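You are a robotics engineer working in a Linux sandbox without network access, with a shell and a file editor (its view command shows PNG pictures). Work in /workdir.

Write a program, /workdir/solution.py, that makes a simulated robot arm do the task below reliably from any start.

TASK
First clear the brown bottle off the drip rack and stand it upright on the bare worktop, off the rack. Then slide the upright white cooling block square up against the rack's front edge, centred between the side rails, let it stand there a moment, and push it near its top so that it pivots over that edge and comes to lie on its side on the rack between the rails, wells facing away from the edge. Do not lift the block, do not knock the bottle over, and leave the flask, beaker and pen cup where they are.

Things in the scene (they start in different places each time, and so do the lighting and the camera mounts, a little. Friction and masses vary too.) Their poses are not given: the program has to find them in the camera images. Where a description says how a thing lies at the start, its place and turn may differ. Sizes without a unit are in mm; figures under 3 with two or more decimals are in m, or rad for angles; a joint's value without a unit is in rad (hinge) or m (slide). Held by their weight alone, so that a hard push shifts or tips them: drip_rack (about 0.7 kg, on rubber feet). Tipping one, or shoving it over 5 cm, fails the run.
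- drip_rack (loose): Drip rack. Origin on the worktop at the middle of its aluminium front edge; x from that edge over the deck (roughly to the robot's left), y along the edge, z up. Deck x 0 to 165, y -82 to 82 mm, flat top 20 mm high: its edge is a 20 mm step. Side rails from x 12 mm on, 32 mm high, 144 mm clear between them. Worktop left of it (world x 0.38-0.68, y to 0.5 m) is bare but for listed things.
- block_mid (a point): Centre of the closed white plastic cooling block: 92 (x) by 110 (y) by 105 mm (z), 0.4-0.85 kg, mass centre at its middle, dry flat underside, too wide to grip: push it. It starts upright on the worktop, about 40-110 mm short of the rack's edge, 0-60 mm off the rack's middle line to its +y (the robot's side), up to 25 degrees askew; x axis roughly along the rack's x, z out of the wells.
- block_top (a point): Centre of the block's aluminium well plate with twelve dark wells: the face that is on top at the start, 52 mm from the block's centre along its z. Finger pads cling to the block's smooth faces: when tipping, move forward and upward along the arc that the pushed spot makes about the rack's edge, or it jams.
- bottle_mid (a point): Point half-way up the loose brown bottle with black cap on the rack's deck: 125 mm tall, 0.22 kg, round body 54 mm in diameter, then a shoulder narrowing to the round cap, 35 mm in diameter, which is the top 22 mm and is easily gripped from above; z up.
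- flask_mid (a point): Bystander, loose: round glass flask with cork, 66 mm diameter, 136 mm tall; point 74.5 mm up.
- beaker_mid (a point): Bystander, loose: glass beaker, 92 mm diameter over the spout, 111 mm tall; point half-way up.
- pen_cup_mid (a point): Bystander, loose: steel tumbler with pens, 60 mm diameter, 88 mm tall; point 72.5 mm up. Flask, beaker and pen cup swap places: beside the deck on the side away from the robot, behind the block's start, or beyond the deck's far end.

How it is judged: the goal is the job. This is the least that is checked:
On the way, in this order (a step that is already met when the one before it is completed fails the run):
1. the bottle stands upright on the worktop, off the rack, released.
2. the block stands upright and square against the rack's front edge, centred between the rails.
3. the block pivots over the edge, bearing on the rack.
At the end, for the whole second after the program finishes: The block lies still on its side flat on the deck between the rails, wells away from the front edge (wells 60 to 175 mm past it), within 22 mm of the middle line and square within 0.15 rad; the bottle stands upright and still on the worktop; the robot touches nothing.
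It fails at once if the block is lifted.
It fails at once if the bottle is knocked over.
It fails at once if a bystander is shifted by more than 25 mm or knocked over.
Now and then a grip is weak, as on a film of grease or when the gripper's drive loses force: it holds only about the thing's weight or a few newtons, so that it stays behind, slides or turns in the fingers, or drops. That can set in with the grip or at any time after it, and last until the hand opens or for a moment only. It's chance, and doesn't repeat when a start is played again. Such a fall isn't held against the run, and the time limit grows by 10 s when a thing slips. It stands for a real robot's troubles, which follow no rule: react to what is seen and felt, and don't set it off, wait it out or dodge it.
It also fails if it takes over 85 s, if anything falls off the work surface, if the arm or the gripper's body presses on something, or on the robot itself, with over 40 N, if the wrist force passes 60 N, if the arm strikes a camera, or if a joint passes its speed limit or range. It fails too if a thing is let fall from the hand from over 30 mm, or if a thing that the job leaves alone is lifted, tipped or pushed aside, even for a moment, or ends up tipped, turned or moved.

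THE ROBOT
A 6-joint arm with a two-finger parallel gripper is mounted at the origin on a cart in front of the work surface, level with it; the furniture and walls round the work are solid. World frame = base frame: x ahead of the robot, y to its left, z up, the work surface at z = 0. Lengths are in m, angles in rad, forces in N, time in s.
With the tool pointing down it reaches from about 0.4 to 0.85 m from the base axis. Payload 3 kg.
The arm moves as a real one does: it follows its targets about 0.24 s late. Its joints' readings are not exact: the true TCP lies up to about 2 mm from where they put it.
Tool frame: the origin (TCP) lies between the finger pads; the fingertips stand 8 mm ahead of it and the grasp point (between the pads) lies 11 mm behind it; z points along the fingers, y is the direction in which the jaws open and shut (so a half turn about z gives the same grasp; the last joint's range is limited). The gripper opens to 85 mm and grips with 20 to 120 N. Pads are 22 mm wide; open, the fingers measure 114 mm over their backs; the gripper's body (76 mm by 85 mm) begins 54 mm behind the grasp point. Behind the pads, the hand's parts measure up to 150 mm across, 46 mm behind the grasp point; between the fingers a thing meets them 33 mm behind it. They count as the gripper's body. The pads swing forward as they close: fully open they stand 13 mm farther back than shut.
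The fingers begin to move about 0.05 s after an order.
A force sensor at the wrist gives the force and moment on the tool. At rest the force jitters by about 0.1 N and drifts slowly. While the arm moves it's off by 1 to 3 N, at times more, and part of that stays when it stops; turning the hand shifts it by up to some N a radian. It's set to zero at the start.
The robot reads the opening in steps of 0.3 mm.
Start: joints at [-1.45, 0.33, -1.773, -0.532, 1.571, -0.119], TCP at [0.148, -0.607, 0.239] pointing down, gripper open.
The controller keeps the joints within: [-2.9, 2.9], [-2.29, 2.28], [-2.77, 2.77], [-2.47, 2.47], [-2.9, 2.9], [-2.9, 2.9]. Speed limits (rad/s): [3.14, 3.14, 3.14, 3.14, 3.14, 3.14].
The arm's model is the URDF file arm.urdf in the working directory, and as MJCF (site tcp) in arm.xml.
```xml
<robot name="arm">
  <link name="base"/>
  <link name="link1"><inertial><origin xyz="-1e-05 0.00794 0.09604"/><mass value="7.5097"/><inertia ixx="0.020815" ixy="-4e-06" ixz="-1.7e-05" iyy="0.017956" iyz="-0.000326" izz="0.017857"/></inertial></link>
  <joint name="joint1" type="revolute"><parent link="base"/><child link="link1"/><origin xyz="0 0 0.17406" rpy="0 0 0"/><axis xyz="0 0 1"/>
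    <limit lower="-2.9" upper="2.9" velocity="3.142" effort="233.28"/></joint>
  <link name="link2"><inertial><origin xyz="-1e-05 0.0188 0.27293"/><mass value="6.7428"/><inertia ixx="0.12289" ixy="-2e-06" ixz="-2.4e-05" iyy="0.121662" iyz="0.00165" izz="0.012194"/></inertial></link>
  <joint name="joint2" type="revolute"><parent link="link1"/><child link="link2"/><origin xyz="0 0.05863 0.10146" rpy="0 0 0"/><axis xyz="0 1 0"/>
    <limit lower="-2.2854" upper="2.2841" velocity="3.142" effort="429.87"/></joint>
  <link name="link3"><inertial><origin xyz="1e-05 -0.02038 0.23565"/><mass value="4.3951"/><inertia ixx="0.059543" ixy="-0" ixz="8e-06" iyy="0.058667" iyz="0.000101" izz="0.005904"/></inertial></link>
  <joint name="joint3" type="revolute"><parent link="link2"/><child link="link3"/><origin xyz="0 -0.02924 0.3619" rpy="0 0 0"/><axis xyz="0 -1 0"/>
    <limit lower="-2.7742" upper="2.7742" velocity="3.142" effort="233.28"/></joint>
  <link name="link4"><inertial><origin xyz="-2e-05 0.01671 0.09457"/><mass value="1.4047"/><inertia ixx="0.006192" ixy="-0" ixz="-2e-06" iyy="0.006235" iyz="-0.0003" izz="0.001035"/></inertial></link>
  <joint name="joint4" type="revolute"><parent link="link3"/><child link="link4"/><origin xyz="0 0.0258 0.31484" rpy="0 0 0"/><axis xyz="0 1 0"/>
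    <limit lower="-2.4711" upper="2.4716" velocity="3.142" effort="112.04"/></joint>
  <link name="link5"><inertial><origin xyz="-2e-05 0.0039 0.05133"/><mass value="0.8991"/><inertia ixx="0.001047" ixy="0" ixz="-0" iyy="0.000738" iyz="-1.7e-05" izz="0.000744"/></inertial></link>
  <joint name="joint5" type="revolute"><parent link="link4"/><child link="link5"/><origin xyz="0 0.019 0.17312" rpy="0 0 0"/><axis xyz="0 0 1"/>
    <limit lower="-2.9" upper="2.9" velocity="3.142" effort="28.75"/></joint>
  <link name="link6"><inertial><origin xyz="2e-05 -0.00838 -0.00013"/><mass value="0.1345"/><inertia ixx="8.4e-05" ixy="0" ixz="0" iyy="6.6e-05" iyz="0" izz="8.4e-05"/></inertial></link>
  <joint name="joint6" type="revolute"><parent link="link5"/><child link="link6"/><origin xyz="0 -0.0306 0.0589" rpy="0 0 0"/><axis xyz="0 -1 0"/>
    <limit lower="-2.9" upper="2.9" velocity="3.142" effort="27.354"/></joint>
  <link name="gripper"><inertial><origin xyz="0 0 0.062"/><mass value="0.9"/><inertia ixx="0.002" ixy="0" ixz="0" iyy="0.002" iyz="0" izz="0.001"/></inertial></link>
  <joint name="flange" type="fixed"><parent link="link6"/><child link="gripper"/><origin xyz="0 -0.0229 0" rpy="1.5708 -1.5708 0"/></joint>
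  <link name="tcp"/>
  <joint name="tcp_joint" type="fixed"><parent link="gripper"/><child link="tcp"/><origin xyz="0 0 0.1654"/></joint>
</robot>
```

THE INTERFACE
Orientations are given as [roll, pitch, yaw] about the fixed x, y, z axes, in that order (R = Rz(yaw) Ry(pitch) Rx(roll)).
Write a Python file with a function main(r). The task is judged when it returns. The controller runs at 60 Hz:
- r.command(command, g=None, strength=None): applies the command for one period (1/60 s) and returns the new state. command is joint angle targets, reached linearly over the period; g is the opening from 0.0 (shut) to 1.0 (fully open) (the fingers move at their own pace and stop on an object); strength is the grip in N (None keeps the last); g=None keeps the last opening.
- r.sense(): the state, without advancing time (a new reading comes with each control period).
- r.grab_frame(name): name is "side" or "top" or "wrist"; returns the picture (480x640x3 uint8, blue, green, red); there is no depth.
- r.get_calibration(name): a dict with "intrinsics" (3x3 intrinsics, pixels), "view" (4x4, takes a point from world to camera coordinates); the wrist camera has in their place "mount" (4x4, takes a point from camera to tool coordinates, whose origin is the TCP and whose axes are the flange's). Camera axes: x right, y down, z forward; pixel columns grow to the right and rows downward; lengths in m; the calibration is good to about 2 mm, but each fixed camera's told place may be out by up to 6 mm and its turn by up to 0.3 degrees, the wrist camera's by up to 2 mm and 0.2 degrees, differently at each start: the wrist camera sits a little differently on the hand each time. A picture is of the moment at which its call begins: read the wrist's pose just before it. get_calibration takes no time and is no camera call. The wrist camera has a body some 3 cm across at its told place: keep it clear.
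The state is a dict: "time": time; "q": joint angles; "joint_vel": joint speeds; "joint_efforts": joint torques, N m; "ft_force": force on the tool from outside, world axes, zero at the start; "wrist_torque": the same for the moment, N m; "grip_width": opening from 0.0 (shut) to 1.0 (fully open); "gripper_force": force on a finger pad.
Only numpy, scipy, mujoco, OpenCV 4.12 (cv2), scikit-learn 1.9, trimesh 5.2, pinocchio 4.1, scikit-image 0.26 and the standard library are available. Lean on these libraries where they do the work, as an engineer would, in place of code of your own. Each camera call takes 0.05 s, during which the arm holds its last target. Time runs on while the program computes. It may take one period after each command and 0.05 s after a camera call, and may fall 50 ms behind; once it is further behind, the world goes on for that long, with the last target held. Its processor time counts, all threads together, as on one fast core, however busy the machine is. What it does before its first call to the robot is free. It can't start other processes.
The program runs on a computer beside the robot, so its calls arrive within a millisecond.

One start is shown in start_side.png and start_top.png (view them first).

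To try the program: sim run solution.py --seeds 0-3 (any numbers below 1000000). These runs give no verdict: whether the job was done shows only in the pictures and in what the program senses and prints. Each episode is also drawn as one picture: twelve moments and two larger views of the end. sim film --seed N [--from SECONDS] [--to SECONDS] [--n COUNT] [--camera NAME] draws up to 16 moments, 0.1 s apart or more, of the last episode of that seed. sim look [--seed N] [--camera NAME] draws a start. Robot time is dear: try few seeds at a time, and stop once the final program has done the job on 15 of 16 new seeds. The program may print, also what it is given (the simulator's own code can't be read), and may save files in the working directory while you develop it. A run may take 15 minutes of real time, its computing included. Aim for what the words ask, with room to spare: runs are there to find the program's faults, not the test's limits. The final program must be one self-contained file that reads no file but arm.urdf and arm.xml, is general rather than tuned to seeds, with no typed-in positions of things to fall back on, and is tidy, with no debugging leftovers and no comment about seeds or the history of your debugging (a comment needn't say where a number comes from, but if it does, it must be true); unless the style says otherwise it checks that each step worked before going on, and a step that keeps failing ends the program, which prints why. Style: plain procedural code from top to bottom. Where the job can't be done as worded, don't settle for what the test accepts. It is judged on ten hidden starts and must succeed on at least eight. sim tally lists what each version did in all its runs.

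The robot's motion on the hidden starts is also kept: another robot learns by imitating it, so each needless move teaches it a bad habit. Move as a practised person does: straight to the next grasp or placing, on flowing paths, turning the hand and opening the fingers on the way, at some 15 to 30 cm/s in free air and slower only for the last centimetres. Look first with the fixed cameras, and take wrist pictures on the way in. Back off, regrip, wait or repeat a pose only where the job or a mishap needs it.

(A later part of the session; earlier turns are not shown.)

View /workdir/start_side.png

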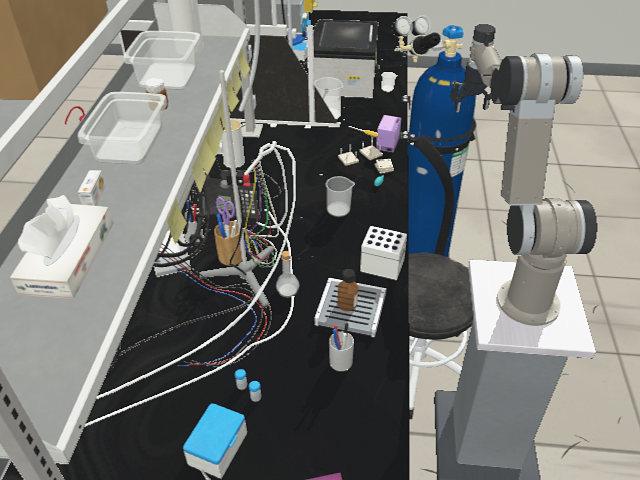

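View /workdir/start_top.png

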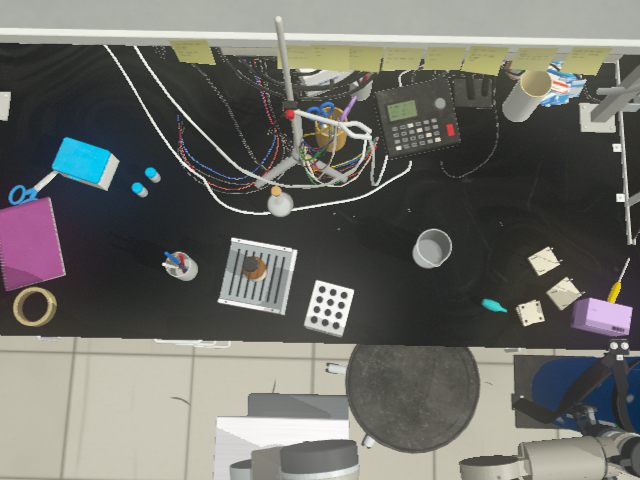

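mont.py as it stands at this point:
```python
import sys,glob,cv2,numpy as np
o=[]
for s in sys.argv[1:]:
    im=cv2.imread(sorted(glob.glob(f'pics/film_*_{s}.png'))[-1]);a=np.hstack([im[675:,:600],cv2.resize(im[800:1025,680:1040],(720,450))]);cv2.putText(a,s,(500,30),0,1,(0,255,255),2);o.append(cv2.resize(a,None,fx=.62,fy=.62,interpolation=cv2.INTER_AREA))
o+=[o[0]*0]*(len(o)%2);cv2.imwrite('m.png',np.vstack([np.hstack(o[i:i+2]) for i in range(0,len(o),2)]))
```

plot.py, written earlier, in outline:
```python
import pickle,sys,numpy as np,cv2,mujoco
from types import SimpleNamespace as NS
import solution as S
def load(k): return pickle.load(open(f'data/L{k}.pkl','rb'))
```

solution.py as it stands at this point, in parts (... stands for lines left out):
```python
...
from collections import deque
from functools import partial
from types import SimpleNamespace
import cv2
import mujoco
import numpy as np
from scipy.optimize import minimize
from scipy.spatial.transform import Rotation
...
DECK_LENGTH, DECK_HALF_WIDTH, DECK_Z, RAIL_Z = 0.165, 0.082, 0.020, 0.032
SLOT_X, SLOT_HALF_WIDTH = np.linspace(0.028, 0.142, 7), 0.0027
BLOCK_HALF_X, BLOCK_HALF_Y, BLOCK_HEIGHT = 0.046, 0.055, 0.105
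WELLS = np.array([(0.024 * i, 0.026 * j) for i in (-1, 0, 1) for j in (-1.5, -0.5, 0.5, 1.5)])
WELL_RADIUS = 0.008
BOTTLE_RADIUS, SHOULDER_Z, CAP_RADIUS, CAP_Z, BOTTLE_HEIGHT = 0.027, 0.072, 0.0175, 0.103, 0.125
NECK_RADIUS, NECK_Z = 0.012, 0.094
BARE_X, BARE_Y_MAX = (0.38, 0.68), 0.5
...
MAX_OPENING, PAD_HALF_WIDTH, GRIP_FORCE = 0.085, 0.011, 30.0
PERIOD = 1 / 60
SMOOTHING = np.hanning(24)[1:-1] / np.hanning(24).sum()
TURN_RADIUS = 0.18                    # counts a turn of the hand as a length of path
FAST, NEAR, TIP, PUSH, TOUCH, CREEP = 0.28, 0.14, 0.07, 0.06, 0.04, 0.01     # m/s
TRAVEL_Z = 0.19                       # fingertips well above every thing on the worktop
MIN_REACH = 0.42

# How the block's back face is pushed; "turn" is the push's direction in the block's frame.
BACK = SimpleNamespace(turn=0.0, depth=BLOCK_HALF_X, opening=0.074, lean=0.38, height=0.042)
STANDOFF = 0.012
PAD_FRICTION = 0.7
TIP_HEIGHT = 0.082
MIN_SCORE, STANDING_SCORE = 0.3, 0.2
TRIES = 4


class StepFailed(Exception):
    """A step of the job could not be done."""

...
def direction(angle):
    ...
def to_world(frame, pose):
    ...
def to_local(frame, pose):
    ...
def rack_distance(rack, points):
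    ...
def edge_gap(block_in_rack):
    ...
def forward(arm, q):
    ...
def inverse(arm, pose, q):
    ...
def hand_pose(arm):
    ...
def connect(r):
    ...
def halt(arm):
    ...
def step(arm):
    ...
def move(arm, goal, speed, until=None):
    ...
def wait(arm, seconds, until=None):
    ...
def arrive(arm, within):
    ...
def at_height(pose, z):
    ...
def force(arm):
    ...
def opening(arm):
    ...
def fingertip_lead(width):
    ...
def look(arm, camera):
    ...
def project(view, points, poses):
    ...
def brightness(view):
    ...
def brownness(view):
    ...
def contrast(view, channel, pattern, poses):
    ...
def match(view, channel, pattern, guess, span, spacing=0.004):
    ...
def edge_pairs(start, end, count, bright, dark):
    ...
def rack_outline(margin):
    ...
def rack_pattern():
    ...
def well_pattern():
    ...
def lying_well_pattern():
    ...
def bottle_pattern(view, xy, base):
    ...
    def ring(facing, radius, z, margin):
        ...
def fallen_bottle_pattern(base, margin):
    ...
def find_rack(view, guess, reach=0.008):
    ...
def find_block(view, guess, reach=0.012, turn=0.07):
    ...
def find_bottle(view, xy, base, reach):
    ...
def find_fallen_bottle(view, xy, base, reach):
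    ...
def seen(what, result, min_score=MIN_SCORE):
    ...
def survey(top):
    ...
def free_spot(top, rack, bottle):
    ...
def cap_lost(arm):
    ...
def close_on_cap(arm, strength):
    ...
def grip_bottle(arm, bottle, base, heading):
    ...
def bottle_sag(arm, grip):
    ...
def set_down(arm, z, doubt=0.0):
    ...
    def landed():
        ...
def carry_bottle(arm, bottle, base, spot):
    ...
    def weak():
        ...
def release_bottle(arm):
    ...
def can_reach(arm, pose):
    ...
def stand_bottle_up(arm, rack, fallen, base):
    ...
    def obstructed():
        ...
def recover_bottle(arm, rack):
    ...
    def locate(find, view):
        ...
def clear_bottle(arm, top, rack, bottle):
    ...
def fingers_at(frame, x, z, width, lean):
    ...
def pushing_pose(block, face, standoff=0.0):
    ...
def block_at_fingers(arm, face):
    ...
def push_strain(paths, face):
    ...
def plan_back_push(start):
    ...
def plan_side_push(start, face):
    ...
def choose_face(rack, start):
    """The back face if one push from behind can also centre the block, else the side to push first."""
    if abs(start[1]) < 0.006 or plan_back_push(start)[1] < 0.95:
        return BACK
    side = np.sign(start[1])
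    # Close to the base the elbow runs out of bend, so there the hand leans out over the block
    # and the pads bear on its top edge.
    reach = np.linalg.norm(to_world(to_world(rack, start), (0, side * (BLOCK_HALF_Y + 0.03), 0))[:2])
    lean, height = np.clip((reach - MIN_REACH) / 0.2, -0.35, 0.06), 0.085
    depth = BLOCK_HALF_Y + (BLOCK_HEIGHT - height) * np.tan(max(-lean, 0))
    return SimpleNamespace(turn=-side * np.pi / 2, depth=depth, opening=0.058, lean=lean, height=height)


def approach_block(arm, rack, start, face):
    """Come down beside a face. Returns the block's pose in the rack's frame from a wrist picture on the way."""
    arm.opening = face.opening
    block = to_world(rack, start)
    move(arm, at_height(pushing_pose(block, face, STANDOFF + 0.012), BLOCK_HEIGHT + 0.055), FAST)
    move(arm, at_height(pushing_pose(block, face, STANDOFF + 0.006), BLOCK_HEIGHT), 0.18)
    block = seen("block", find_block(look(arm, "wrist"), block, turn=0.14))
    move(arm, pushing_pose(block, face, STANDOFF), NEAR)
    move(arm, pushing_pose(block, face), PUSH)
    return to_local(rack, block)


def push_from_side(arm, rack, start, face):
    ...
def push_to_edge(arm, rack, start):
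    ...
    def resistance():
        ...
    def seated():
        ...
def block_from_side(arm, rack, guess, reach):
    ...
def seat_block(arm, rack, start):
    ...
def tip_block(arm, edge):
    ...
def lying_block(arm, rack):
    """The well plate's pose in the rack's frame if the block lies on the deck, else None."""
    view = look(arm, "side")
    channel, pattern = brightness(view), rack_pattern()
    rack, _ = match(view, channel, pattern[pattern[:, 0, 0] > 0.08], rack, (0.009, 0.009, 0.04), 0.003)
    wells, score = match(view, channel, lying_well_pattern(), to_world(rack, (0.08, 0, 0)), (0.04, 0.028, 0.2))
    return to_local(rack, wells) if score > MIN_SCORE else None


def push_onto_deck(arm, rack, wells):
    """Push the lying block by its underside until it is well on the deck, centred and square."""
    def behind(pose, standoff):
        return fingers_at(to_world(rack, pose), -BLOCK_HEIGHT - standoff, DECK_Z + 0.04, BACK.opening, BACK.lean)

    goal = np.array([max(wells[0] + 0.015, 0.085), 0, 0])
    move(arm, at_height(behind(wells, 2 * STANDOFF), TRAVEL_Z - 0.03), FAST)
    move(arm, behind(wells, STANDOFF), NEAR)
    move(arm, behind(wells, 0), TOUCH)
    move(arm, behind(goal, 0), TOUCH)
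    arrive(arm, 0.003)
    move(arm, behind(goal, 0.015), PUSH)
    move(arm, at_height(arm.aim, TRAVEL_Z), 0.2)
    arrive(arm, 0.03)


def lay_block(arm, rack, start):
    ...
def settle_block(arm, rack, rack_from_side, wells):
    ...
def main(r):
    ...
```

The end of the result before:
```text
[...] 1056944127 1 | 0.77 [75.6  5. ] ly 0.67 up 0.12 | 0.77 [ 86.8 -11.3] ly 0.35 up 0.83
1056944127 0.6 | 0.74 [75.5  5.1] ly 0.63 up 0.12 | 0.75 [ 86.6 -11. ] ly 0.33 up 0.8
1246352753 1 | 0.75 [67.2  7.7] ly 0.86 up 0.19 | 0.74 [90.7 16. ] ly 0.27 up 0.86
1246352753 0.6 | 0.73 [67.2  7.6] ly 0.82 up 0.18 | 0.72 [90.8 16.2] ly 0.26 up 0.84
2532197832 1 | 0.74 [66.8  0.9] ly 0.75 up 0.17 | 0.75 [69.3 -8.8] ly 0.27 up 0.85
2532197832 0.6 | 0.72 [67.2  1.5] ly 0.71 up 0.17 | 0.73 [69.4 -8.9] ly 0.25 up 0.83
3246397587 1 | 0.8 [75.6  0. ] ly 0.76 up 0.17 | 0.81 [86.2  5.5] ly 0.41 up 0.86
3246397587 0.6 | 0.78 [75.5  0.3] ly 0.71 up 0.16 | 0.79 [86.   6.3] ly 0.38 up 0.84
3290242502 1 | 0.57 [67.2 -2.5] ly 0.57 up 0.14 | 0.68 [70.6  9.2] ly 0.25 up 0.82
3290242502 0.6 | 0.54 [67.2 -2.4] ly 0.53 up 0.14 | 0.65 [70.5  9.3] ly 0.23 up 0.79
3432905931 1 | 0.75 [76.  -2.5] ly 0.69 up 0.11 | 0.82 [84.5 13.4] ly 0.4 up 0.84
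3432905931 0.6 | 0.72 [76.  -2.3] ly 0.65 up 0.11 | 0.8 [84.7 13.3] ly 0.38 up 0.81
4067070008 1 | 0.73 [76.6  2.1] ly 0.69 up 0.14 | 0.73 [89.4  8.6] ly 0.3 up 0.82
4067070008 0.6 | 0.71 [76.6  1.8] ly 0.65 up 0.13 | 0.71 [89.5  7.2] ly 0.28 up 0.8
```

```bash
cd /workdir; python - <<'E'
s=open('solution.py').read()
a=s[s.index('    channel, pattern = brightness(view), rack_pattern()'):s.index('def push_onto_deck')]
s=s.replace(a,'''    channel = 2 * np.log(brightness(view) + 0.15)       # keeps the contrast of wells that are in the arm's shadow
    pattern = rack_pattern()
    rack, _ = match(view, channel, pattern[pattern[:, 0, 0] > 0.08], rack, (0.009, 0.009, 0.04), 0.003)
    wells, lying = match(view, channel, lying_well_pattern(), to_world(rack, (0.08, 0, 0)), (0.04, 0.02, 0.2))
    _, upright = match(view, channel, well_pattern(), to_world(rack, (-BLOCK_HALF_X - 0.02, 0, 0)), (0.032, 0.02, 0.14))
    return to_local(rack, wells) if lying > max(upright, MIN_SCORE) else None


''').replace("MIN_SCORE, STANDING_SCORE = 0.3, 0.2","MIN_SCORE, STANDING_SCORE = 0.25, 0.2")
open('solution.py','w').write(s)
E
awk 'length>120{print FILENAME": "FNR}' solution.py; sim run solution.py --seeds 214,300,301,302,303,304 | grep -vE "drawn|printed"
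```

```text
seed 214: ran (19.25 s)
  peaks (forces smoothed over 0.04 s; joint_speed as a share of its limit): {'wrist_N': 9.95, 'joint_speed': 0.31}
    Done: the bottle stands on the worktop; the block's wells are 67 mm past the edge, -2 mm off the middle line and -0.01 rad askew.
seed 300: ran (22.03 s)
  peaks (forces smoothed over 0.04 s; joint_speed as a share of its limit): {'wrist_N': 10.11, 'joint_speed': 0.57}
    Done: the bottle stands on the worktop; the block's wells are 72 mm past the edge, 0 mm off the middle line and -0.00 rad askew.
seed 301: ran (19.47 s)
  peaks (forces smoothed over 0.04 s; joint_speed as a share of its limit): {'wrist_N': 11.48, 'joint_speed': 0.25}
    Done: the bottle stands on the worktop; the block's wells are 66 mm past the edge, 3 mm off the middle line and 0.02 rad askew.
seed 302: ran (22.68 s)
  peaks (forces smoothed over 0.04 s; joint_speed as a share of its limit): {'wrist_N': 14.17, 'joint_speed': 0.56}
    Done: the bottle stands on the worktop; the block's wells are 75 mm past the edge, 2 mm off the middle line and 0.01 rad askew.
seed 303: ran (18.82 s)
  peaks (forces smoothed over 0.04 s; joint_speed as a share of its limit): {'wrist_N': 10.19, 'joint_speed': 0.29}
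    Done: the bottle stands on the worktop; the block's wells are 73 mm past the edge, 4 mm off the middle line and 0.01 rad askew.
seed 304: ran (19.15 s)
  peaks (forces smoothed over 0.04 s; joint_speed as a share of its limit): {'wrist_N': 12.98, 'joint_speed': 0.24}
    Done: the bottle stands on the worktop; the block's wells are 75 mm past the edge, 2 mm off the middle line and 0.03 rad askew.
6 run
```

```bash
cd /workdir; sim run solution.py --seeds 305-310 | grep -vE "drawn|printed"; sim run solution.py --seeds 311-315 | grep -vE "drawn|printed"; sim tally | tail -1; python mont.py $(seq 300 315)
```

View /workdir/m.png

```text
seed 305: ran (19.23 s)
  peaks (forces smoothed over 0.04 s; joint_speed as a share of its limit): {'wrist_N': 9.52, 'joint_speed': 0.33}
    Done: the bottle stands on the worktop; the block's wells are 74 mm past the edge, 0 mm off the middle line and 0.01 rad askew.
seed 306: ran (18.9 s)
  peaks (forces smoothed over 0.04 s; joint_speed as a share of its limit): {'wrist_N': 8.4, 'joint_speed': 0.34}
    Done: the bottle stands on the worktop; the block's wells are 75 mm past the edge, -1 mm off the middle line and 0.03 rad askew.
seed 307: ran (21.37 s)
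  peaks (forces smoothed over 0.04 s; joint_speed as a share of its limit): {'wrist_N': 8.13, 'joint_speed': 0.54}
    Done: the bottle stands on the worktop; the block's wells are 66 mm past the edge, 3 mm off the middle line and 0.00 rad askew.
seed 308: ran (22.0 s)
  peaks (forces smoothed over 0.04 s; joint_speed as a share of its limit): {'wrist_N': 37.84, 'joint_speed': 0.58}
    Done: the bottle stands on the worktop; the block's wells are 69 mm past the edge, 3 mm off the middle line and 0.02 rad askew.
seed 309: ran (19.33 s)
  peaks (forces smoothed over 0.04 s; joint_speed as a share of its limit): {'wrist_N': 13.98, 'joint_speed': 0.3}
    Done: the bottle stands on the worktop; the block's wells are 76 mm past the edge, 3 mm off the middle line and 0.02 rad askew.
seed 310: ran (18.58 s)
  peaks (forces smoothed over 0.04 s; joint_speed as a share of its limit): {'wrist_N': 12.8, 'joint_speed': 0.25}
    Done: the bottle stands on the worktop; the block's wells are 74 mm past the edge, 1 mm off the middle line and 0.00 rad askew.
6 run
seed 311: ran (19.83 s)
  peaks (forces smoothed over 0.04 s; joint_speed as a share of its limit): {'wrist_N': 8.74, 'joint_speed': 0.24}
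    Done: the bottle stands on the worktop; the block's wells are 75 mm past the edge, 1 mm off the middle line and 0.01 rad askew.
seed 312: ran (18.9 s)
  peaks (forces smoothed over 0.04 s; joint_speed as a share of its limit): {'wrist_N': 7.2, 'joint_speed': 0.25}
    Done: the bottle stands on the worktop; the block's wells are 68 mm past the edge, 4 mm off the middle line and -0.01 rad askew.
seed 313: ran (19.08 s)
  peaks (forces smoothed over 0.04 s; joint_speed as a share of its limit): {'wrist_N': 9.63, 'joint_speed': 0.26}
    Done: the bottle stands on the worktop; the block's wells are 73 mm past the edge, 0 mm off the middle line and 0.01 rad askew.
seed 314: ran (18.98 s)
  peaks (forces smoothed over 0.04 s; joint_speed as a share of its limit): {'wrist_N': 9.96, 'joint_speed': 0.21}
    Done: the bottle stands on the worktop; the block's wells are 76 mm past the edge, 3 mm off the middle line and 0.02 rad askew.
seed 315: ran (18.87 s)
  peaks (forces smoothed over 0.04 s; joint_speed as a share of its limit): {'wrist_N': 10.4, 'joint_speed': 0.25}
    Done: the bottle stands on the worktop; the block's wells are 74 mm past the edge, 2 mm off the middle line and 0.02 rad askew.
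5 run
version 18, solution.py as it stands: 17 runs, on seeds 214,300-315; peak wrist force 38 N, highest fall 0 mm, largest shift of a thing to be left alone 0 mm
```

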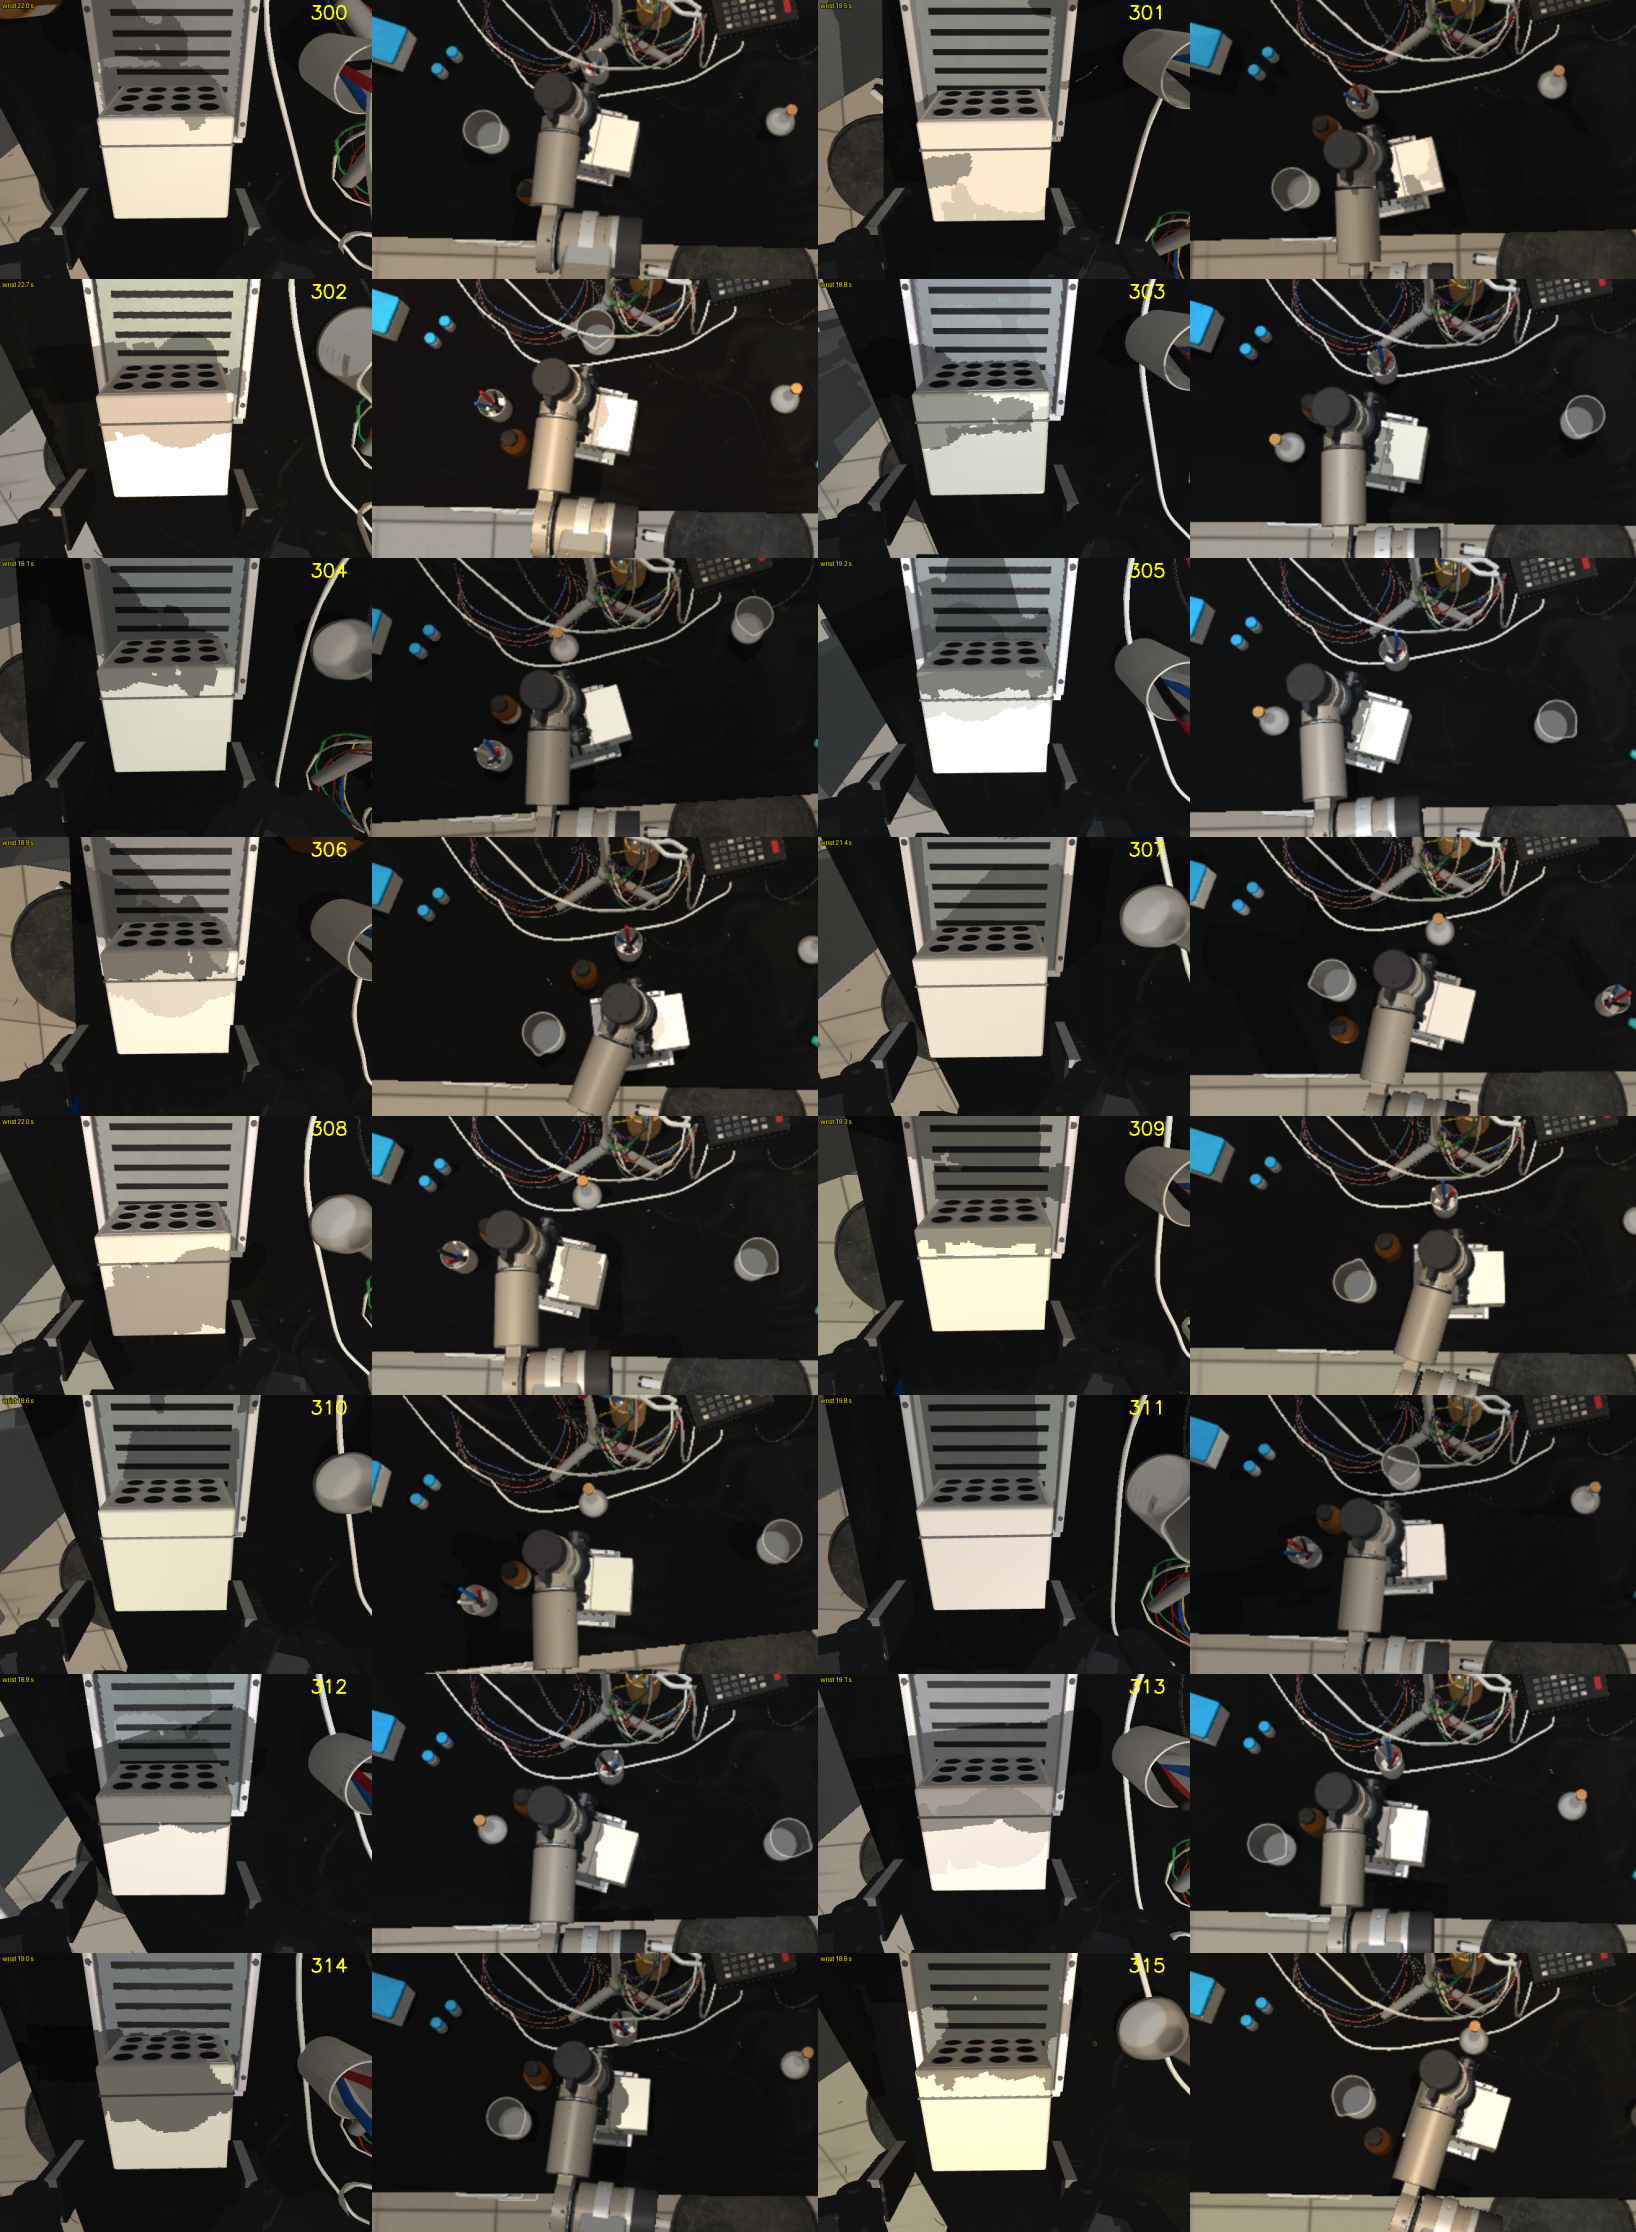

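```bash
cd /workdir; cat solution.py tail.py > dev.py; sim run dev.py --seeds 308 | tee o.txt; python plot.py $(awk '/ log /{print $2}' o.txt); sim film --seed 305 --from 17 --to 19 --n 2 --camera side | tee o2.txt; cp $(awk '/picture/{print $NF}' o2.txt) m.png
```

View /workdir/p.png

View /workdir/m.png

```text
seed 308: ran (22.15 s)
  peaks (forces smoothed over 0.04 s; joint_speed as a share of its limit): {'wrist_N': 37.84, 'joint_speed': 0.58}
  printed:
    Done: the bottle stands on the worktop; the block's wells are 69 mm past the edge, 3 mm off the middle line and 0.02 rad askew.
    log 301832329 qmin [-1.45 -0.25 -2.5  -1.31  1.43 -2.03] Fpeak 39.6 at 10.27
seed 308 drawn, picture: /workdir/pics/film_67_308.png
1 run
picture: /workdir/pics/part_2_305.png
```

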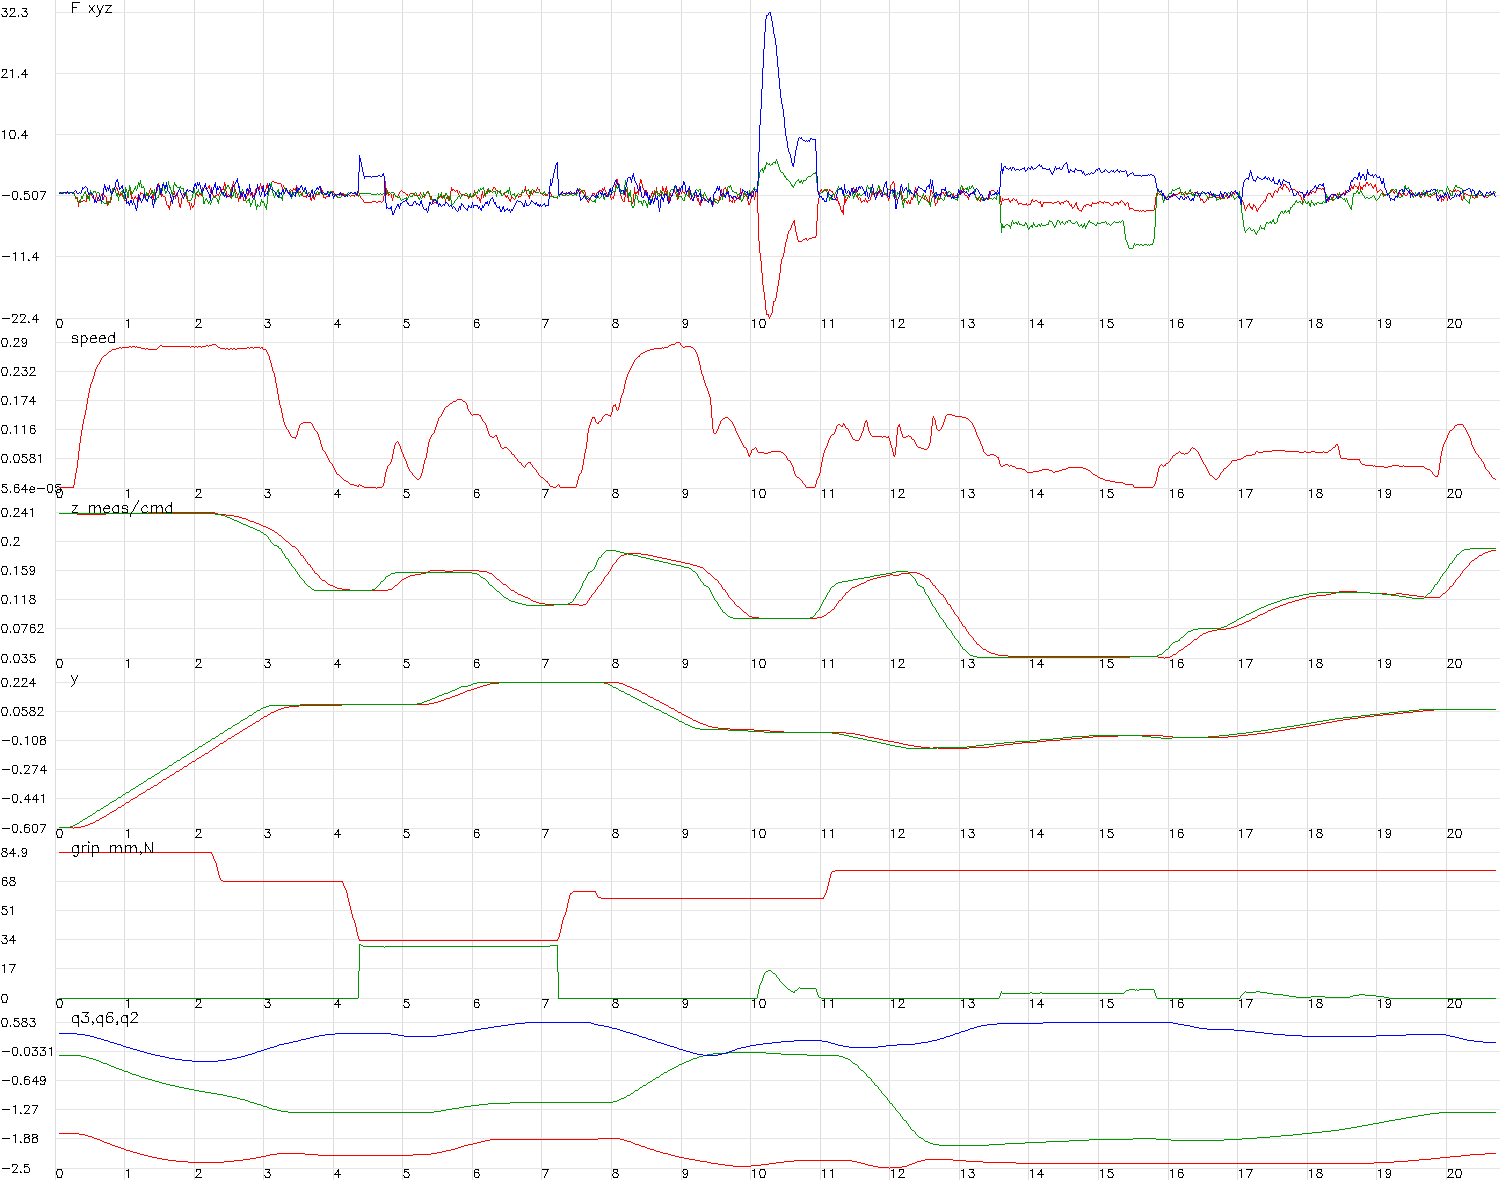

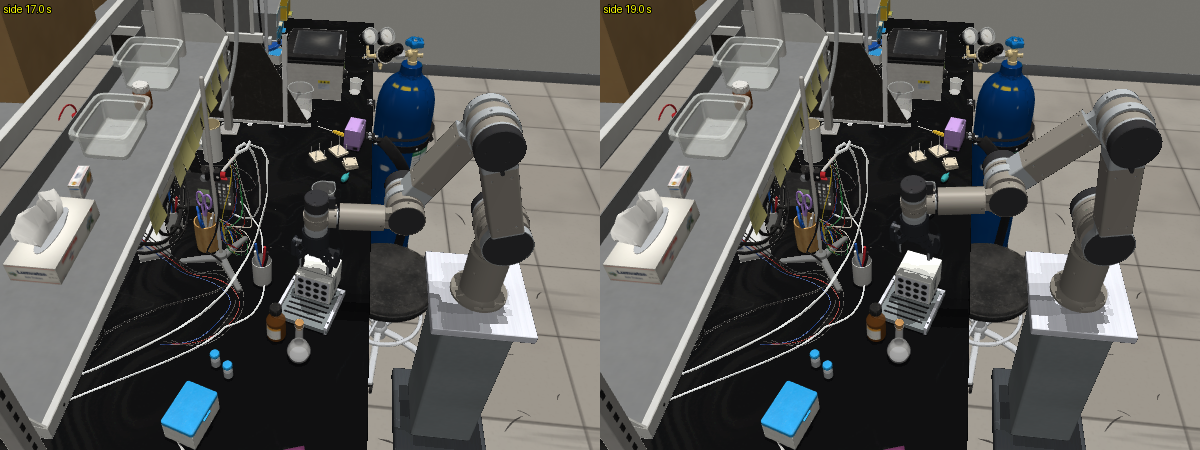

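```bash
cd /workdir; for k in 301832329 3432905931; do python - $k <<'E'
from plot import *
np.set_printoptions(suppress=True,linewidth=200)
L=load(sys.argv[1]);arm.aim=np.zeros(5)
for s,c in list(zip(L['states'],L['cmds']))[::3]:
    if 9.7<s['time']<10.9:
        arm.state=s;h=S.hand_pose(arm);C=S.forward(arm,c[:6])[:3,3]
        print('%.2f'%s['time'],(h[:3]*1e3).round(1),h[3:].round(3),'cmd',(C*1e3).round(1),np.int32(s['joint_vel']*100),s['ft_force'].round(0))
print()
E
done
```

```text
9.72 [348.3 -43.3 119. ] [-0.245 -0.333] cmd [355.9 -49.8  92.4] [ -4  50 -12 -62   0   3] [-1.  1. -1.]
9.77 [349.9 -44.4 112.8] [-0.249 -0.333] cmd [359.  -50.7  91. ] [ -3  49  -7 -55   0   2] [-2.  0. -1.]
9.82 [351.8 -45.4 107.6] [-0.252 -0.334] cmd [362.  -51.6  90.5] [ -2  45  -1 -46   0   2] [-1. -0. -1.]
9.87 [353.8 -46.3 103.2] [-0.254 -0.335] cmd [364.9 -52.5  90.5] [ -1  39   0 -36   0   1] [-0. -2. -0.]
9.92 [354.9 -46.8  99. ] [-0.255 -0.337] cmd [367.8 -53.6  90.5] [  0  33   0 -25   0   1] [-1. -0.  0.]
9.97 [355.3 -47.   95.3] [-0.255 -0.342] cmd [370.8 -54.7  90.5] [  0  28   4 -17   0   0] [-2. -1. -1.]
10.02 [357.4 -47.9  93.1] [-0.256 -0.343] cmd [373.8 -56.   90.5] [ -1  25  13 -13   0   0] [-1.  0. -1.]
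10.07 [360.9 -49.4  92.2] [-0.257 -0.342] cmd [376.9 -57.2  90.5] [-1 23 17 -9  0  0] [-0.  1.  0.]
10.12 [364.4 -50.8  91.5] [-0.257 -0.341] cmd [379.9 -58.4  90.5] [-1 20 17 -3  0  0] [-7.  2.  4.]
10.17 [367.7 -52.1  91.1] [-0.256 -0.34 ] cmd [383.  -59.6  90.5] [ 0 18 18 -1  0 -9] [-16.   4.  21.]
10.22 [371.  -53.3  90.9] [-0.252 -0.339] cmd [386.  -60.8  90.5] [ 0 16 18  0  0 -7] [-20.   4.  30.]
10.27 [374.3 -54.4  90.8] [-0.248 -0.338] cmd [389.1 -62.   90.5] [ 0 16 18  0  0 -8] [-22.   5.  32.]
10.32 [377.6 -55.5  90.9] [-0.243 -0.337] cmd [392.1 -63.1  90.5] [ 0 16 18  0  0 -9] [-21.   5.  31.]
10.37 [381.  -57.   90.9] [-0.238 -0.336] cmd [394.7 -64.1  90.5] [  0  15  18   0  -3 -10] [-18.   6.  26.]
10.42 [384.4 -58.5  91. ] [-0.232 -0.334] cmd [396.8 -64.9  90.5] [  0  15  18   0  -3 -10] [-15.   4.  20.]
10.47 [387.6 -59.9  91.1] [-0.227 -0.333] cmd [398.1 -65.3  90.5] [ 0 14 17  0 -3 -9] [-11.   3.  15.]
10.52 [390.7 -61.3  91.2] [-0.222 -0.331] cmd [398.7 -65.5  90.5] [ 0 12 15  0 -2 -8] [-9.  2. 10.]
10.57 [393.3 -62.4  91.3] [-0.218 -0.33 ] cmd [398.8 -65.6  90.5] [ 0 10 13  0 -2 -7] [-7.  2.  7.]
10.62 [395.4 -63.4  91.4] [-0.215 -0.329] cmd [398.7 -65.6  90.5] [ 0  8 10  0 -1 -5] [-5.  1.  5.]
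10.67 [396.6 -64.   91.3] [-0.212 -0.329] cmd [398.4 -65.5  90.5] [ 0  5  7  2 -1 -3] [-8.  2.  9.]
10.72 [397.5 -64.5  91.2] [-0.21 -0.33] cmd [397.4 -65.3  90.5] [ 0  3  5  0 -1 -3] [-9.  2. 10.]
10.77 [398.1 -64.8  91.3] [-0.209 -0.33 ] cmd [395.7 -65.   90.5] [ 0  1  2  0  0 -2] [-8.  2.  9.]
10.82 [398.2 -64.9  91.3] [-0.208 -0.33 ] cmd [393.3 -64.5  90.7] [ 0  0  0  0  0 -1] [-9.  3.  9.]
10.87 [398.2 -64.9  91.3] [-0.207 -0.33 ] cmd [390.9 -64.   92. ] [ 0  0  0  0  0 -1] [-8.  3. 10.]

9.72 [324.3 -92.9 111.7] [-0.12  -0.348] cmd [332.1 -98.2  90.9] [ -1  51  -8 -57   0   6] [-1. -0. -1.]
9.77 [325.8 -93.7 106.4] [-0.123 -0.349] cmd [335.1 -98.6  90.6] [  0  45  -3 -47   0   6] [-1.  0. -1.]
9.82 [327.6 -94.6 102.2] [-0.127 -0.35 ] cmd [338.1 -98.8  90.6] [  0  38   0 -36   0   6] [-0. -1.  0.]
9.87 [328.8 -95.1  98.5] [-0.13  -0.352] cmd [341.1 -98.8  90.6] [  0  32   0 -25   0   7] [-1. -0.  0.]
9.92 [329.  -95.2  94.9] [-0.134 -0.357] cmd [344.1 -98.7  90.6] [  0  27   0 -16   0   9] [-1. -1.  0.]
9.97 [330.5 -95.4  92.5] [-0.139 -0.359] cmd [347.2 -98.5  90.6] [  0  24  12 -11   6  11] [-1. -0. -1.]
10.02 [333.7 -96.2  91.5] [-0.146 -0.357] cmd [350.3 -98.3  90.6] [ 0 21 16 -6  5 13] [-0.  1.  1.]
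10.07 [337. -97.  91.] [-0.154 -0.356] cmd [353.3 -98.1  90.6] [ 0 19 16  0  6 12] [-9.  5.  6.]
10.12 [340.  -97.3  90.5] [-0.161 -0.356] cmd [356.4 -98.   90.6] [ 0 16 16  0  6 16] [-15.   7.  17.]
10.17 [343.2 -98.   90.3] [-0.171 -0.355] cmd [359.5 -97.9  90.6] [ 1 15 17  0  5 19] [-18.   7.  21.]
10.22 [346.6 -98.5  90.4] [-0.18  -0.353] cmd [362.5 -97.8  90.6] [ 2 14 17  0  6 20] [-16.   6.  17.]
10.27 [350.2 -98.8  90.6] [-0.19 -0.35] cmd [365.6 -97.7  90.6] [ 2 14 18  0  7 21] [-13.   3.  11.]
10.32 [354.  -99.1  90.8] [-0.2   -0.348] cmd [368.7 -97.7  90.6] [ 2 14 18  0  7 21] [-8.  3.  4.]
10.37 [357.4 -99.2  91. ] [-0.21  -0.346] cmd [371.7 -97.7  90.6] [ 2 13 18  6  7 21] [-7.  2.  3.]
10.42 [360.3 -99.2  90.8] [-0.22  -0.347] cmd [374.8 -97.8  90.6] [ 2 13 18  7  7 21] [-8.  3.  6.]
10.47 [363.3 -99.1  90.8] [-0.23  -0.347] cmd [377.9 -97.9  90.6] [ 2 13 18  6  7 21] [-11.   5.   8.]
10.52 [366.4 -99.2  90.7] [-0.24  -0.347] cmd [380.9 -98.   90.6] [ 2 13 18  6  7 21] [-11.   5.   8.]
10.57 [369.5 -99.2  90.7] [-0.251 -0.347] cmd [383.5 -98.1  90.6] [ 1 13 18  6  7 20] [-9.  3.  7.]
10.62 [372.5 -99.2  90.7] [-0.261 -0.347] cmd [385.6 -98.2  90.6] [ 1 13 18  6  7 20] [-10.   4.   8.]
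10.67 [375.4 -99.3  90.7] [-0.27  -0.347] cmd [386.9 -98.3  90.6] [ 1 12 17  6  7 19] [-10.   4.   8.]
10.72 [378.1 -99.3  90.7] [-0.279 -0.346] cmd [387.4 -98.3  90.6] [ 1 10 15  5  6 16] [-11.   3.   8.]
10.77 [380.4 -99.4  90.7] [-0.287 -0.346] cmd [387.6 -98.3  90.6] [ 1  8 12  4  5 14] [-10.   3.   9.]
10.82 [382.3 -99.5  90.7] [-0.293 -0.346] cmd [387.5 -98.3  90.6] [ 0  6  9  3  3 10] [-10.   5.   9.]
10.87 [383.7 -99.5  90.7] [-0.298 -0.346] cmd [387.2 -98.1  90.6] [0 5 7 2 2 8] [-10.   4.   9.]
```

```bash
cd /workdir; cp solution.py solution_v18.py; python - <<'E'
s=open('solution.py').read()
def rep(a,b):
    global s
    assert s.count(a)==1,a
    s=s.replace(a,b)
rep('''# How the block's back face is pushed; "turn" is the push's direction in the block's frame.
''','''# How the block's back face is pushed. "turn" is the push's direction in the block's frame; "dip" is
# how far below the pushing height the hand comes down, so that it is not still sinking at the touch.
''')
rep("lean=0.38, height=0.042)","lean=0.38, height=0.042, dip=0.0)")
rep("lean=lean, height=height)","lean=lean, height=height, dip=0.005)")
rep("    move(arm, pushing_pose(block, face, STANDOFF), NEAR)\n","    move(arm, pushing_pose(block, face, STANDOFF) - (0, 0, face.dip, 0, 0), NEAR)\n")
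open('solution.py','w').write(s)
E
cat solution.py tail.py > dev.py; sim run dev.py --seeds 308,209 | grep -vE "drawn|printed"; python plot.py 301832329 9 17
```

View /workdir/p.png

```text
seed 308: ran (22.13 s)
  peaks (forces smoothed over 0.04 s; joint_speed as a share of its limit): {'wrist_N': 10.44, 'joint_speed': 0.58}
    Done: the bottle stands on the worktop; the block's wells are 70 mm past the edge, 4 mm off the middle line and 0.01 rad askew.
    log 301832329 qmin [-1.45 -0.25 -2.5  -1.31  1.43 -2.03] Fpeak 11.8 at 15.43
seed 209: ran (22.77 s)
  peaks (forces smoothed over 0.04 s; joint_speed as a share of its limit): {'wrist_N': 20.69, 'joint_speed': 0.59}
    Done: the bottle stands on the worktop; the block's wells are 76 mm past the edge, -3 mm off the middle line and 0.01 rad askew.
    log 3432905931 qmin [-1.45 -0.25 -2.51 -1.42  1.43 -2.01] Fpeak 20.9 at 16.45
2 run
```

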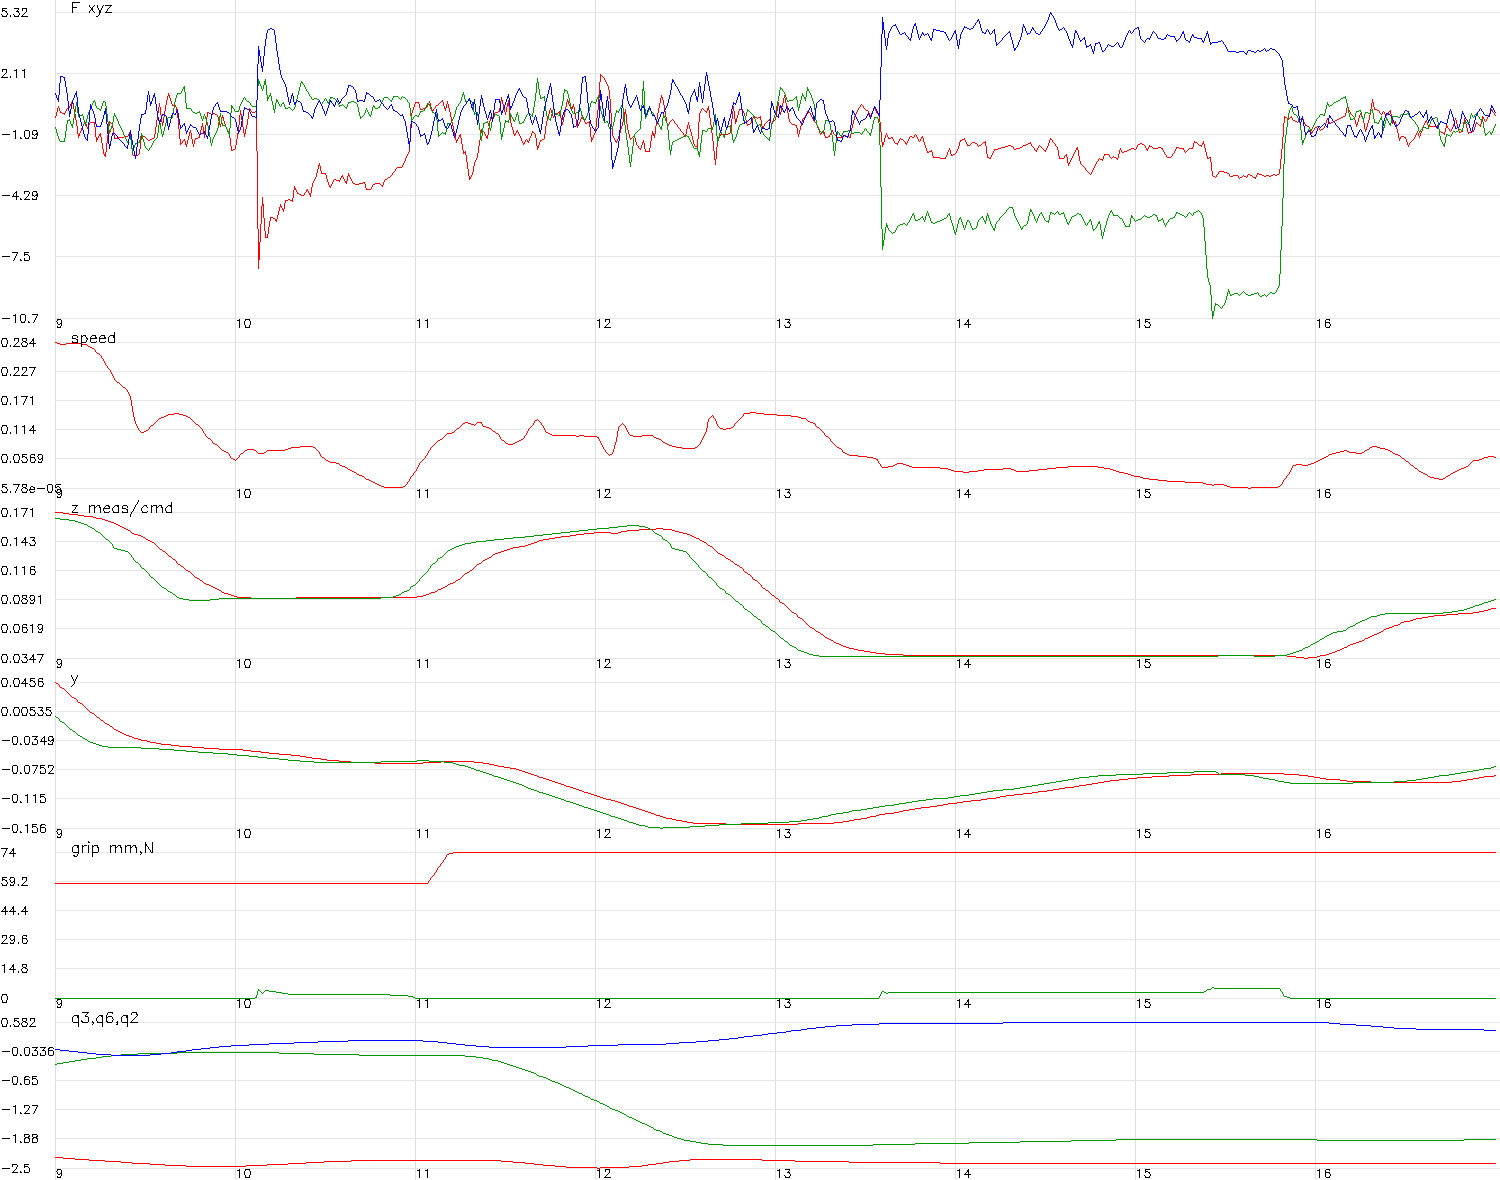

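```bash
cd /workdir; sim run solution.py --seeds 300,302,307 | grep -vE "drawn|printed"; sim tally | tail -4; diff solution_v18.py solution.py; awk 'length>120' solution.py; grep -cE "DBG|seed|pickle" solution.py; python mont.py 300 302 307 308
```

View /workdir/m.png

```text
seed 300: ran (22.1 s)
  peaks (forces smoothed over 0.04 s; joint_speed as a share of its limit): {'wrist_N': 10.12, 'joint_speed': 0.57}
    Done: the bottle stands on the worktop; the block's wells are 72 mm past the edge, -0 mm off the middle line and 0.00 rad askew.
seed 302: ran (22.72 s)
  peaks (forces smoothed over 0.04 s; joint_speed as a share of its limit): {'wrist_N': 14.23, 'joint_speed': 0.56}
    Done: the bottle stands on the worktop; the block's wells are 75 mm past the edge, 2 mm off the middle line and 0.02 rad askew.
seed 307: ran (21.35 s)
  peaks (forces smoothed over 0.04 s; joint_speed as a share of its limit): {'wrist_N': 10.76, 'joint_speed': 0.54}
    Done: the bottle stands on the worktop; the block's wells are 69 mm past the edge, 1 mm off the middle line and -0.00 rad askew.
3 run
version 18, solution.py: 17 runs, on seeds 214,300-315; peak wrist force 38 N, highest fall 0 mm, largest shift of a thing to be left alone 0 mm
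version 19, dev.py: 1 runs, on seeds 308; peak wrist force 38 N, highest fall 0 mm, largest shift of a thing to be left alone 0 mm
version 20, dev.py: 2 runs, on seeds 209,308; peak wrist force 21 N, highest fall 0 mm, largest shift of a thing to be left alone 0 mm
version 21, solution.py as it stands: 3 runs, on seeds 300,302,307; peak wrist force 14 N, highest fall 0 mm, largest shift of a thing to be left alone 0 mm
38,39c38,40
< # How the block's back face is pushed; "turn" is the push's direction in the block's frame.
< BACK = SimpleNamespace(turn=0.0, depth=BLOCK_HALF_X, opening=0.074, lean=0.38, height=0.042)
---
> # How the block's back face is pushed. "turn" is the push's direction in the block's frame; "dip" is
> # how far below the pushing height the hand comes down, so that it is not still sinking at the touch.
> BACK = SimpleNamespace(turn=0.0, depth=BLOCK_HALF_X, opening=0.074, lean=0.38, height=0.042, dip=0.0)
632c633
<     return SimpleNamespace(turn=-side * np.pi / 2, depth=depth, opening=0.058, lean=lean, height=height)
---
>     return SimpleNamespace(turn=-side * np.pi / 2, depth=depth, opening=0.058, lean=lean, height=height, dip=0.005)
642c643
<     move(arm, pushing_pose(block, face, STANDOFF), NEAR)
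---
>     move(arm, pushing_pose(block, face, STANDOFF) - (0, 0, face.dip, 0, 0), NEAR)
0
```

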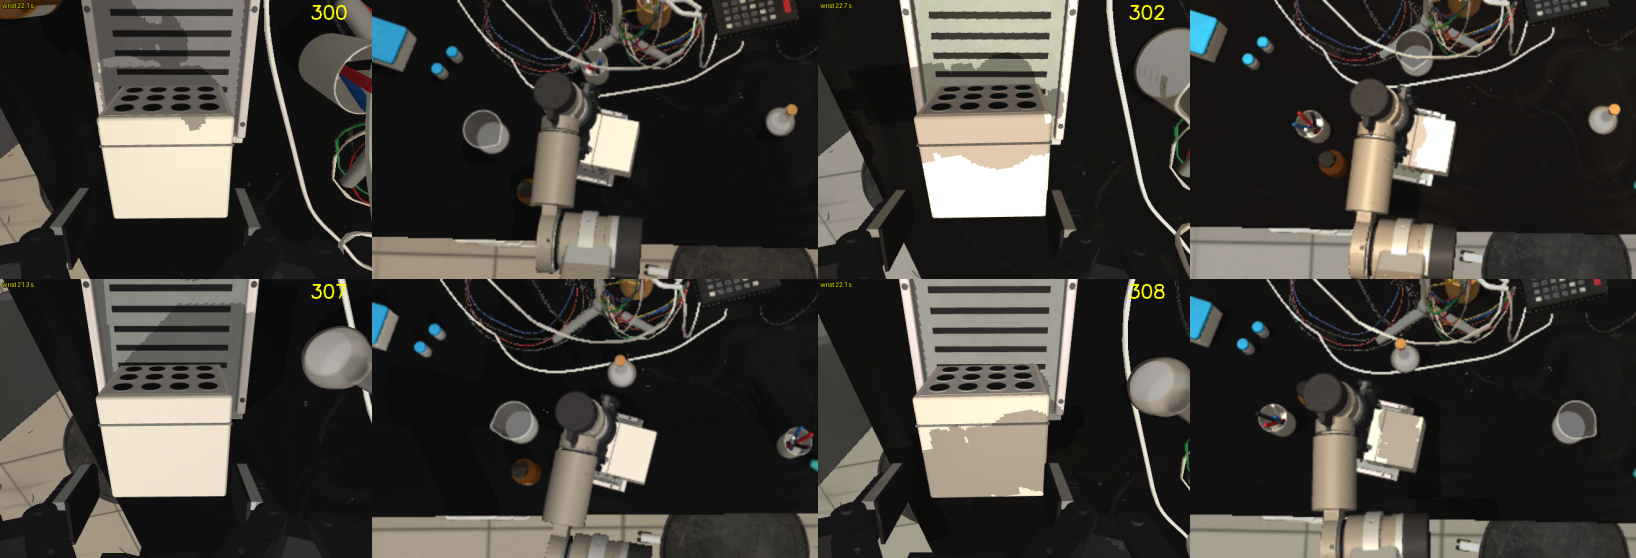

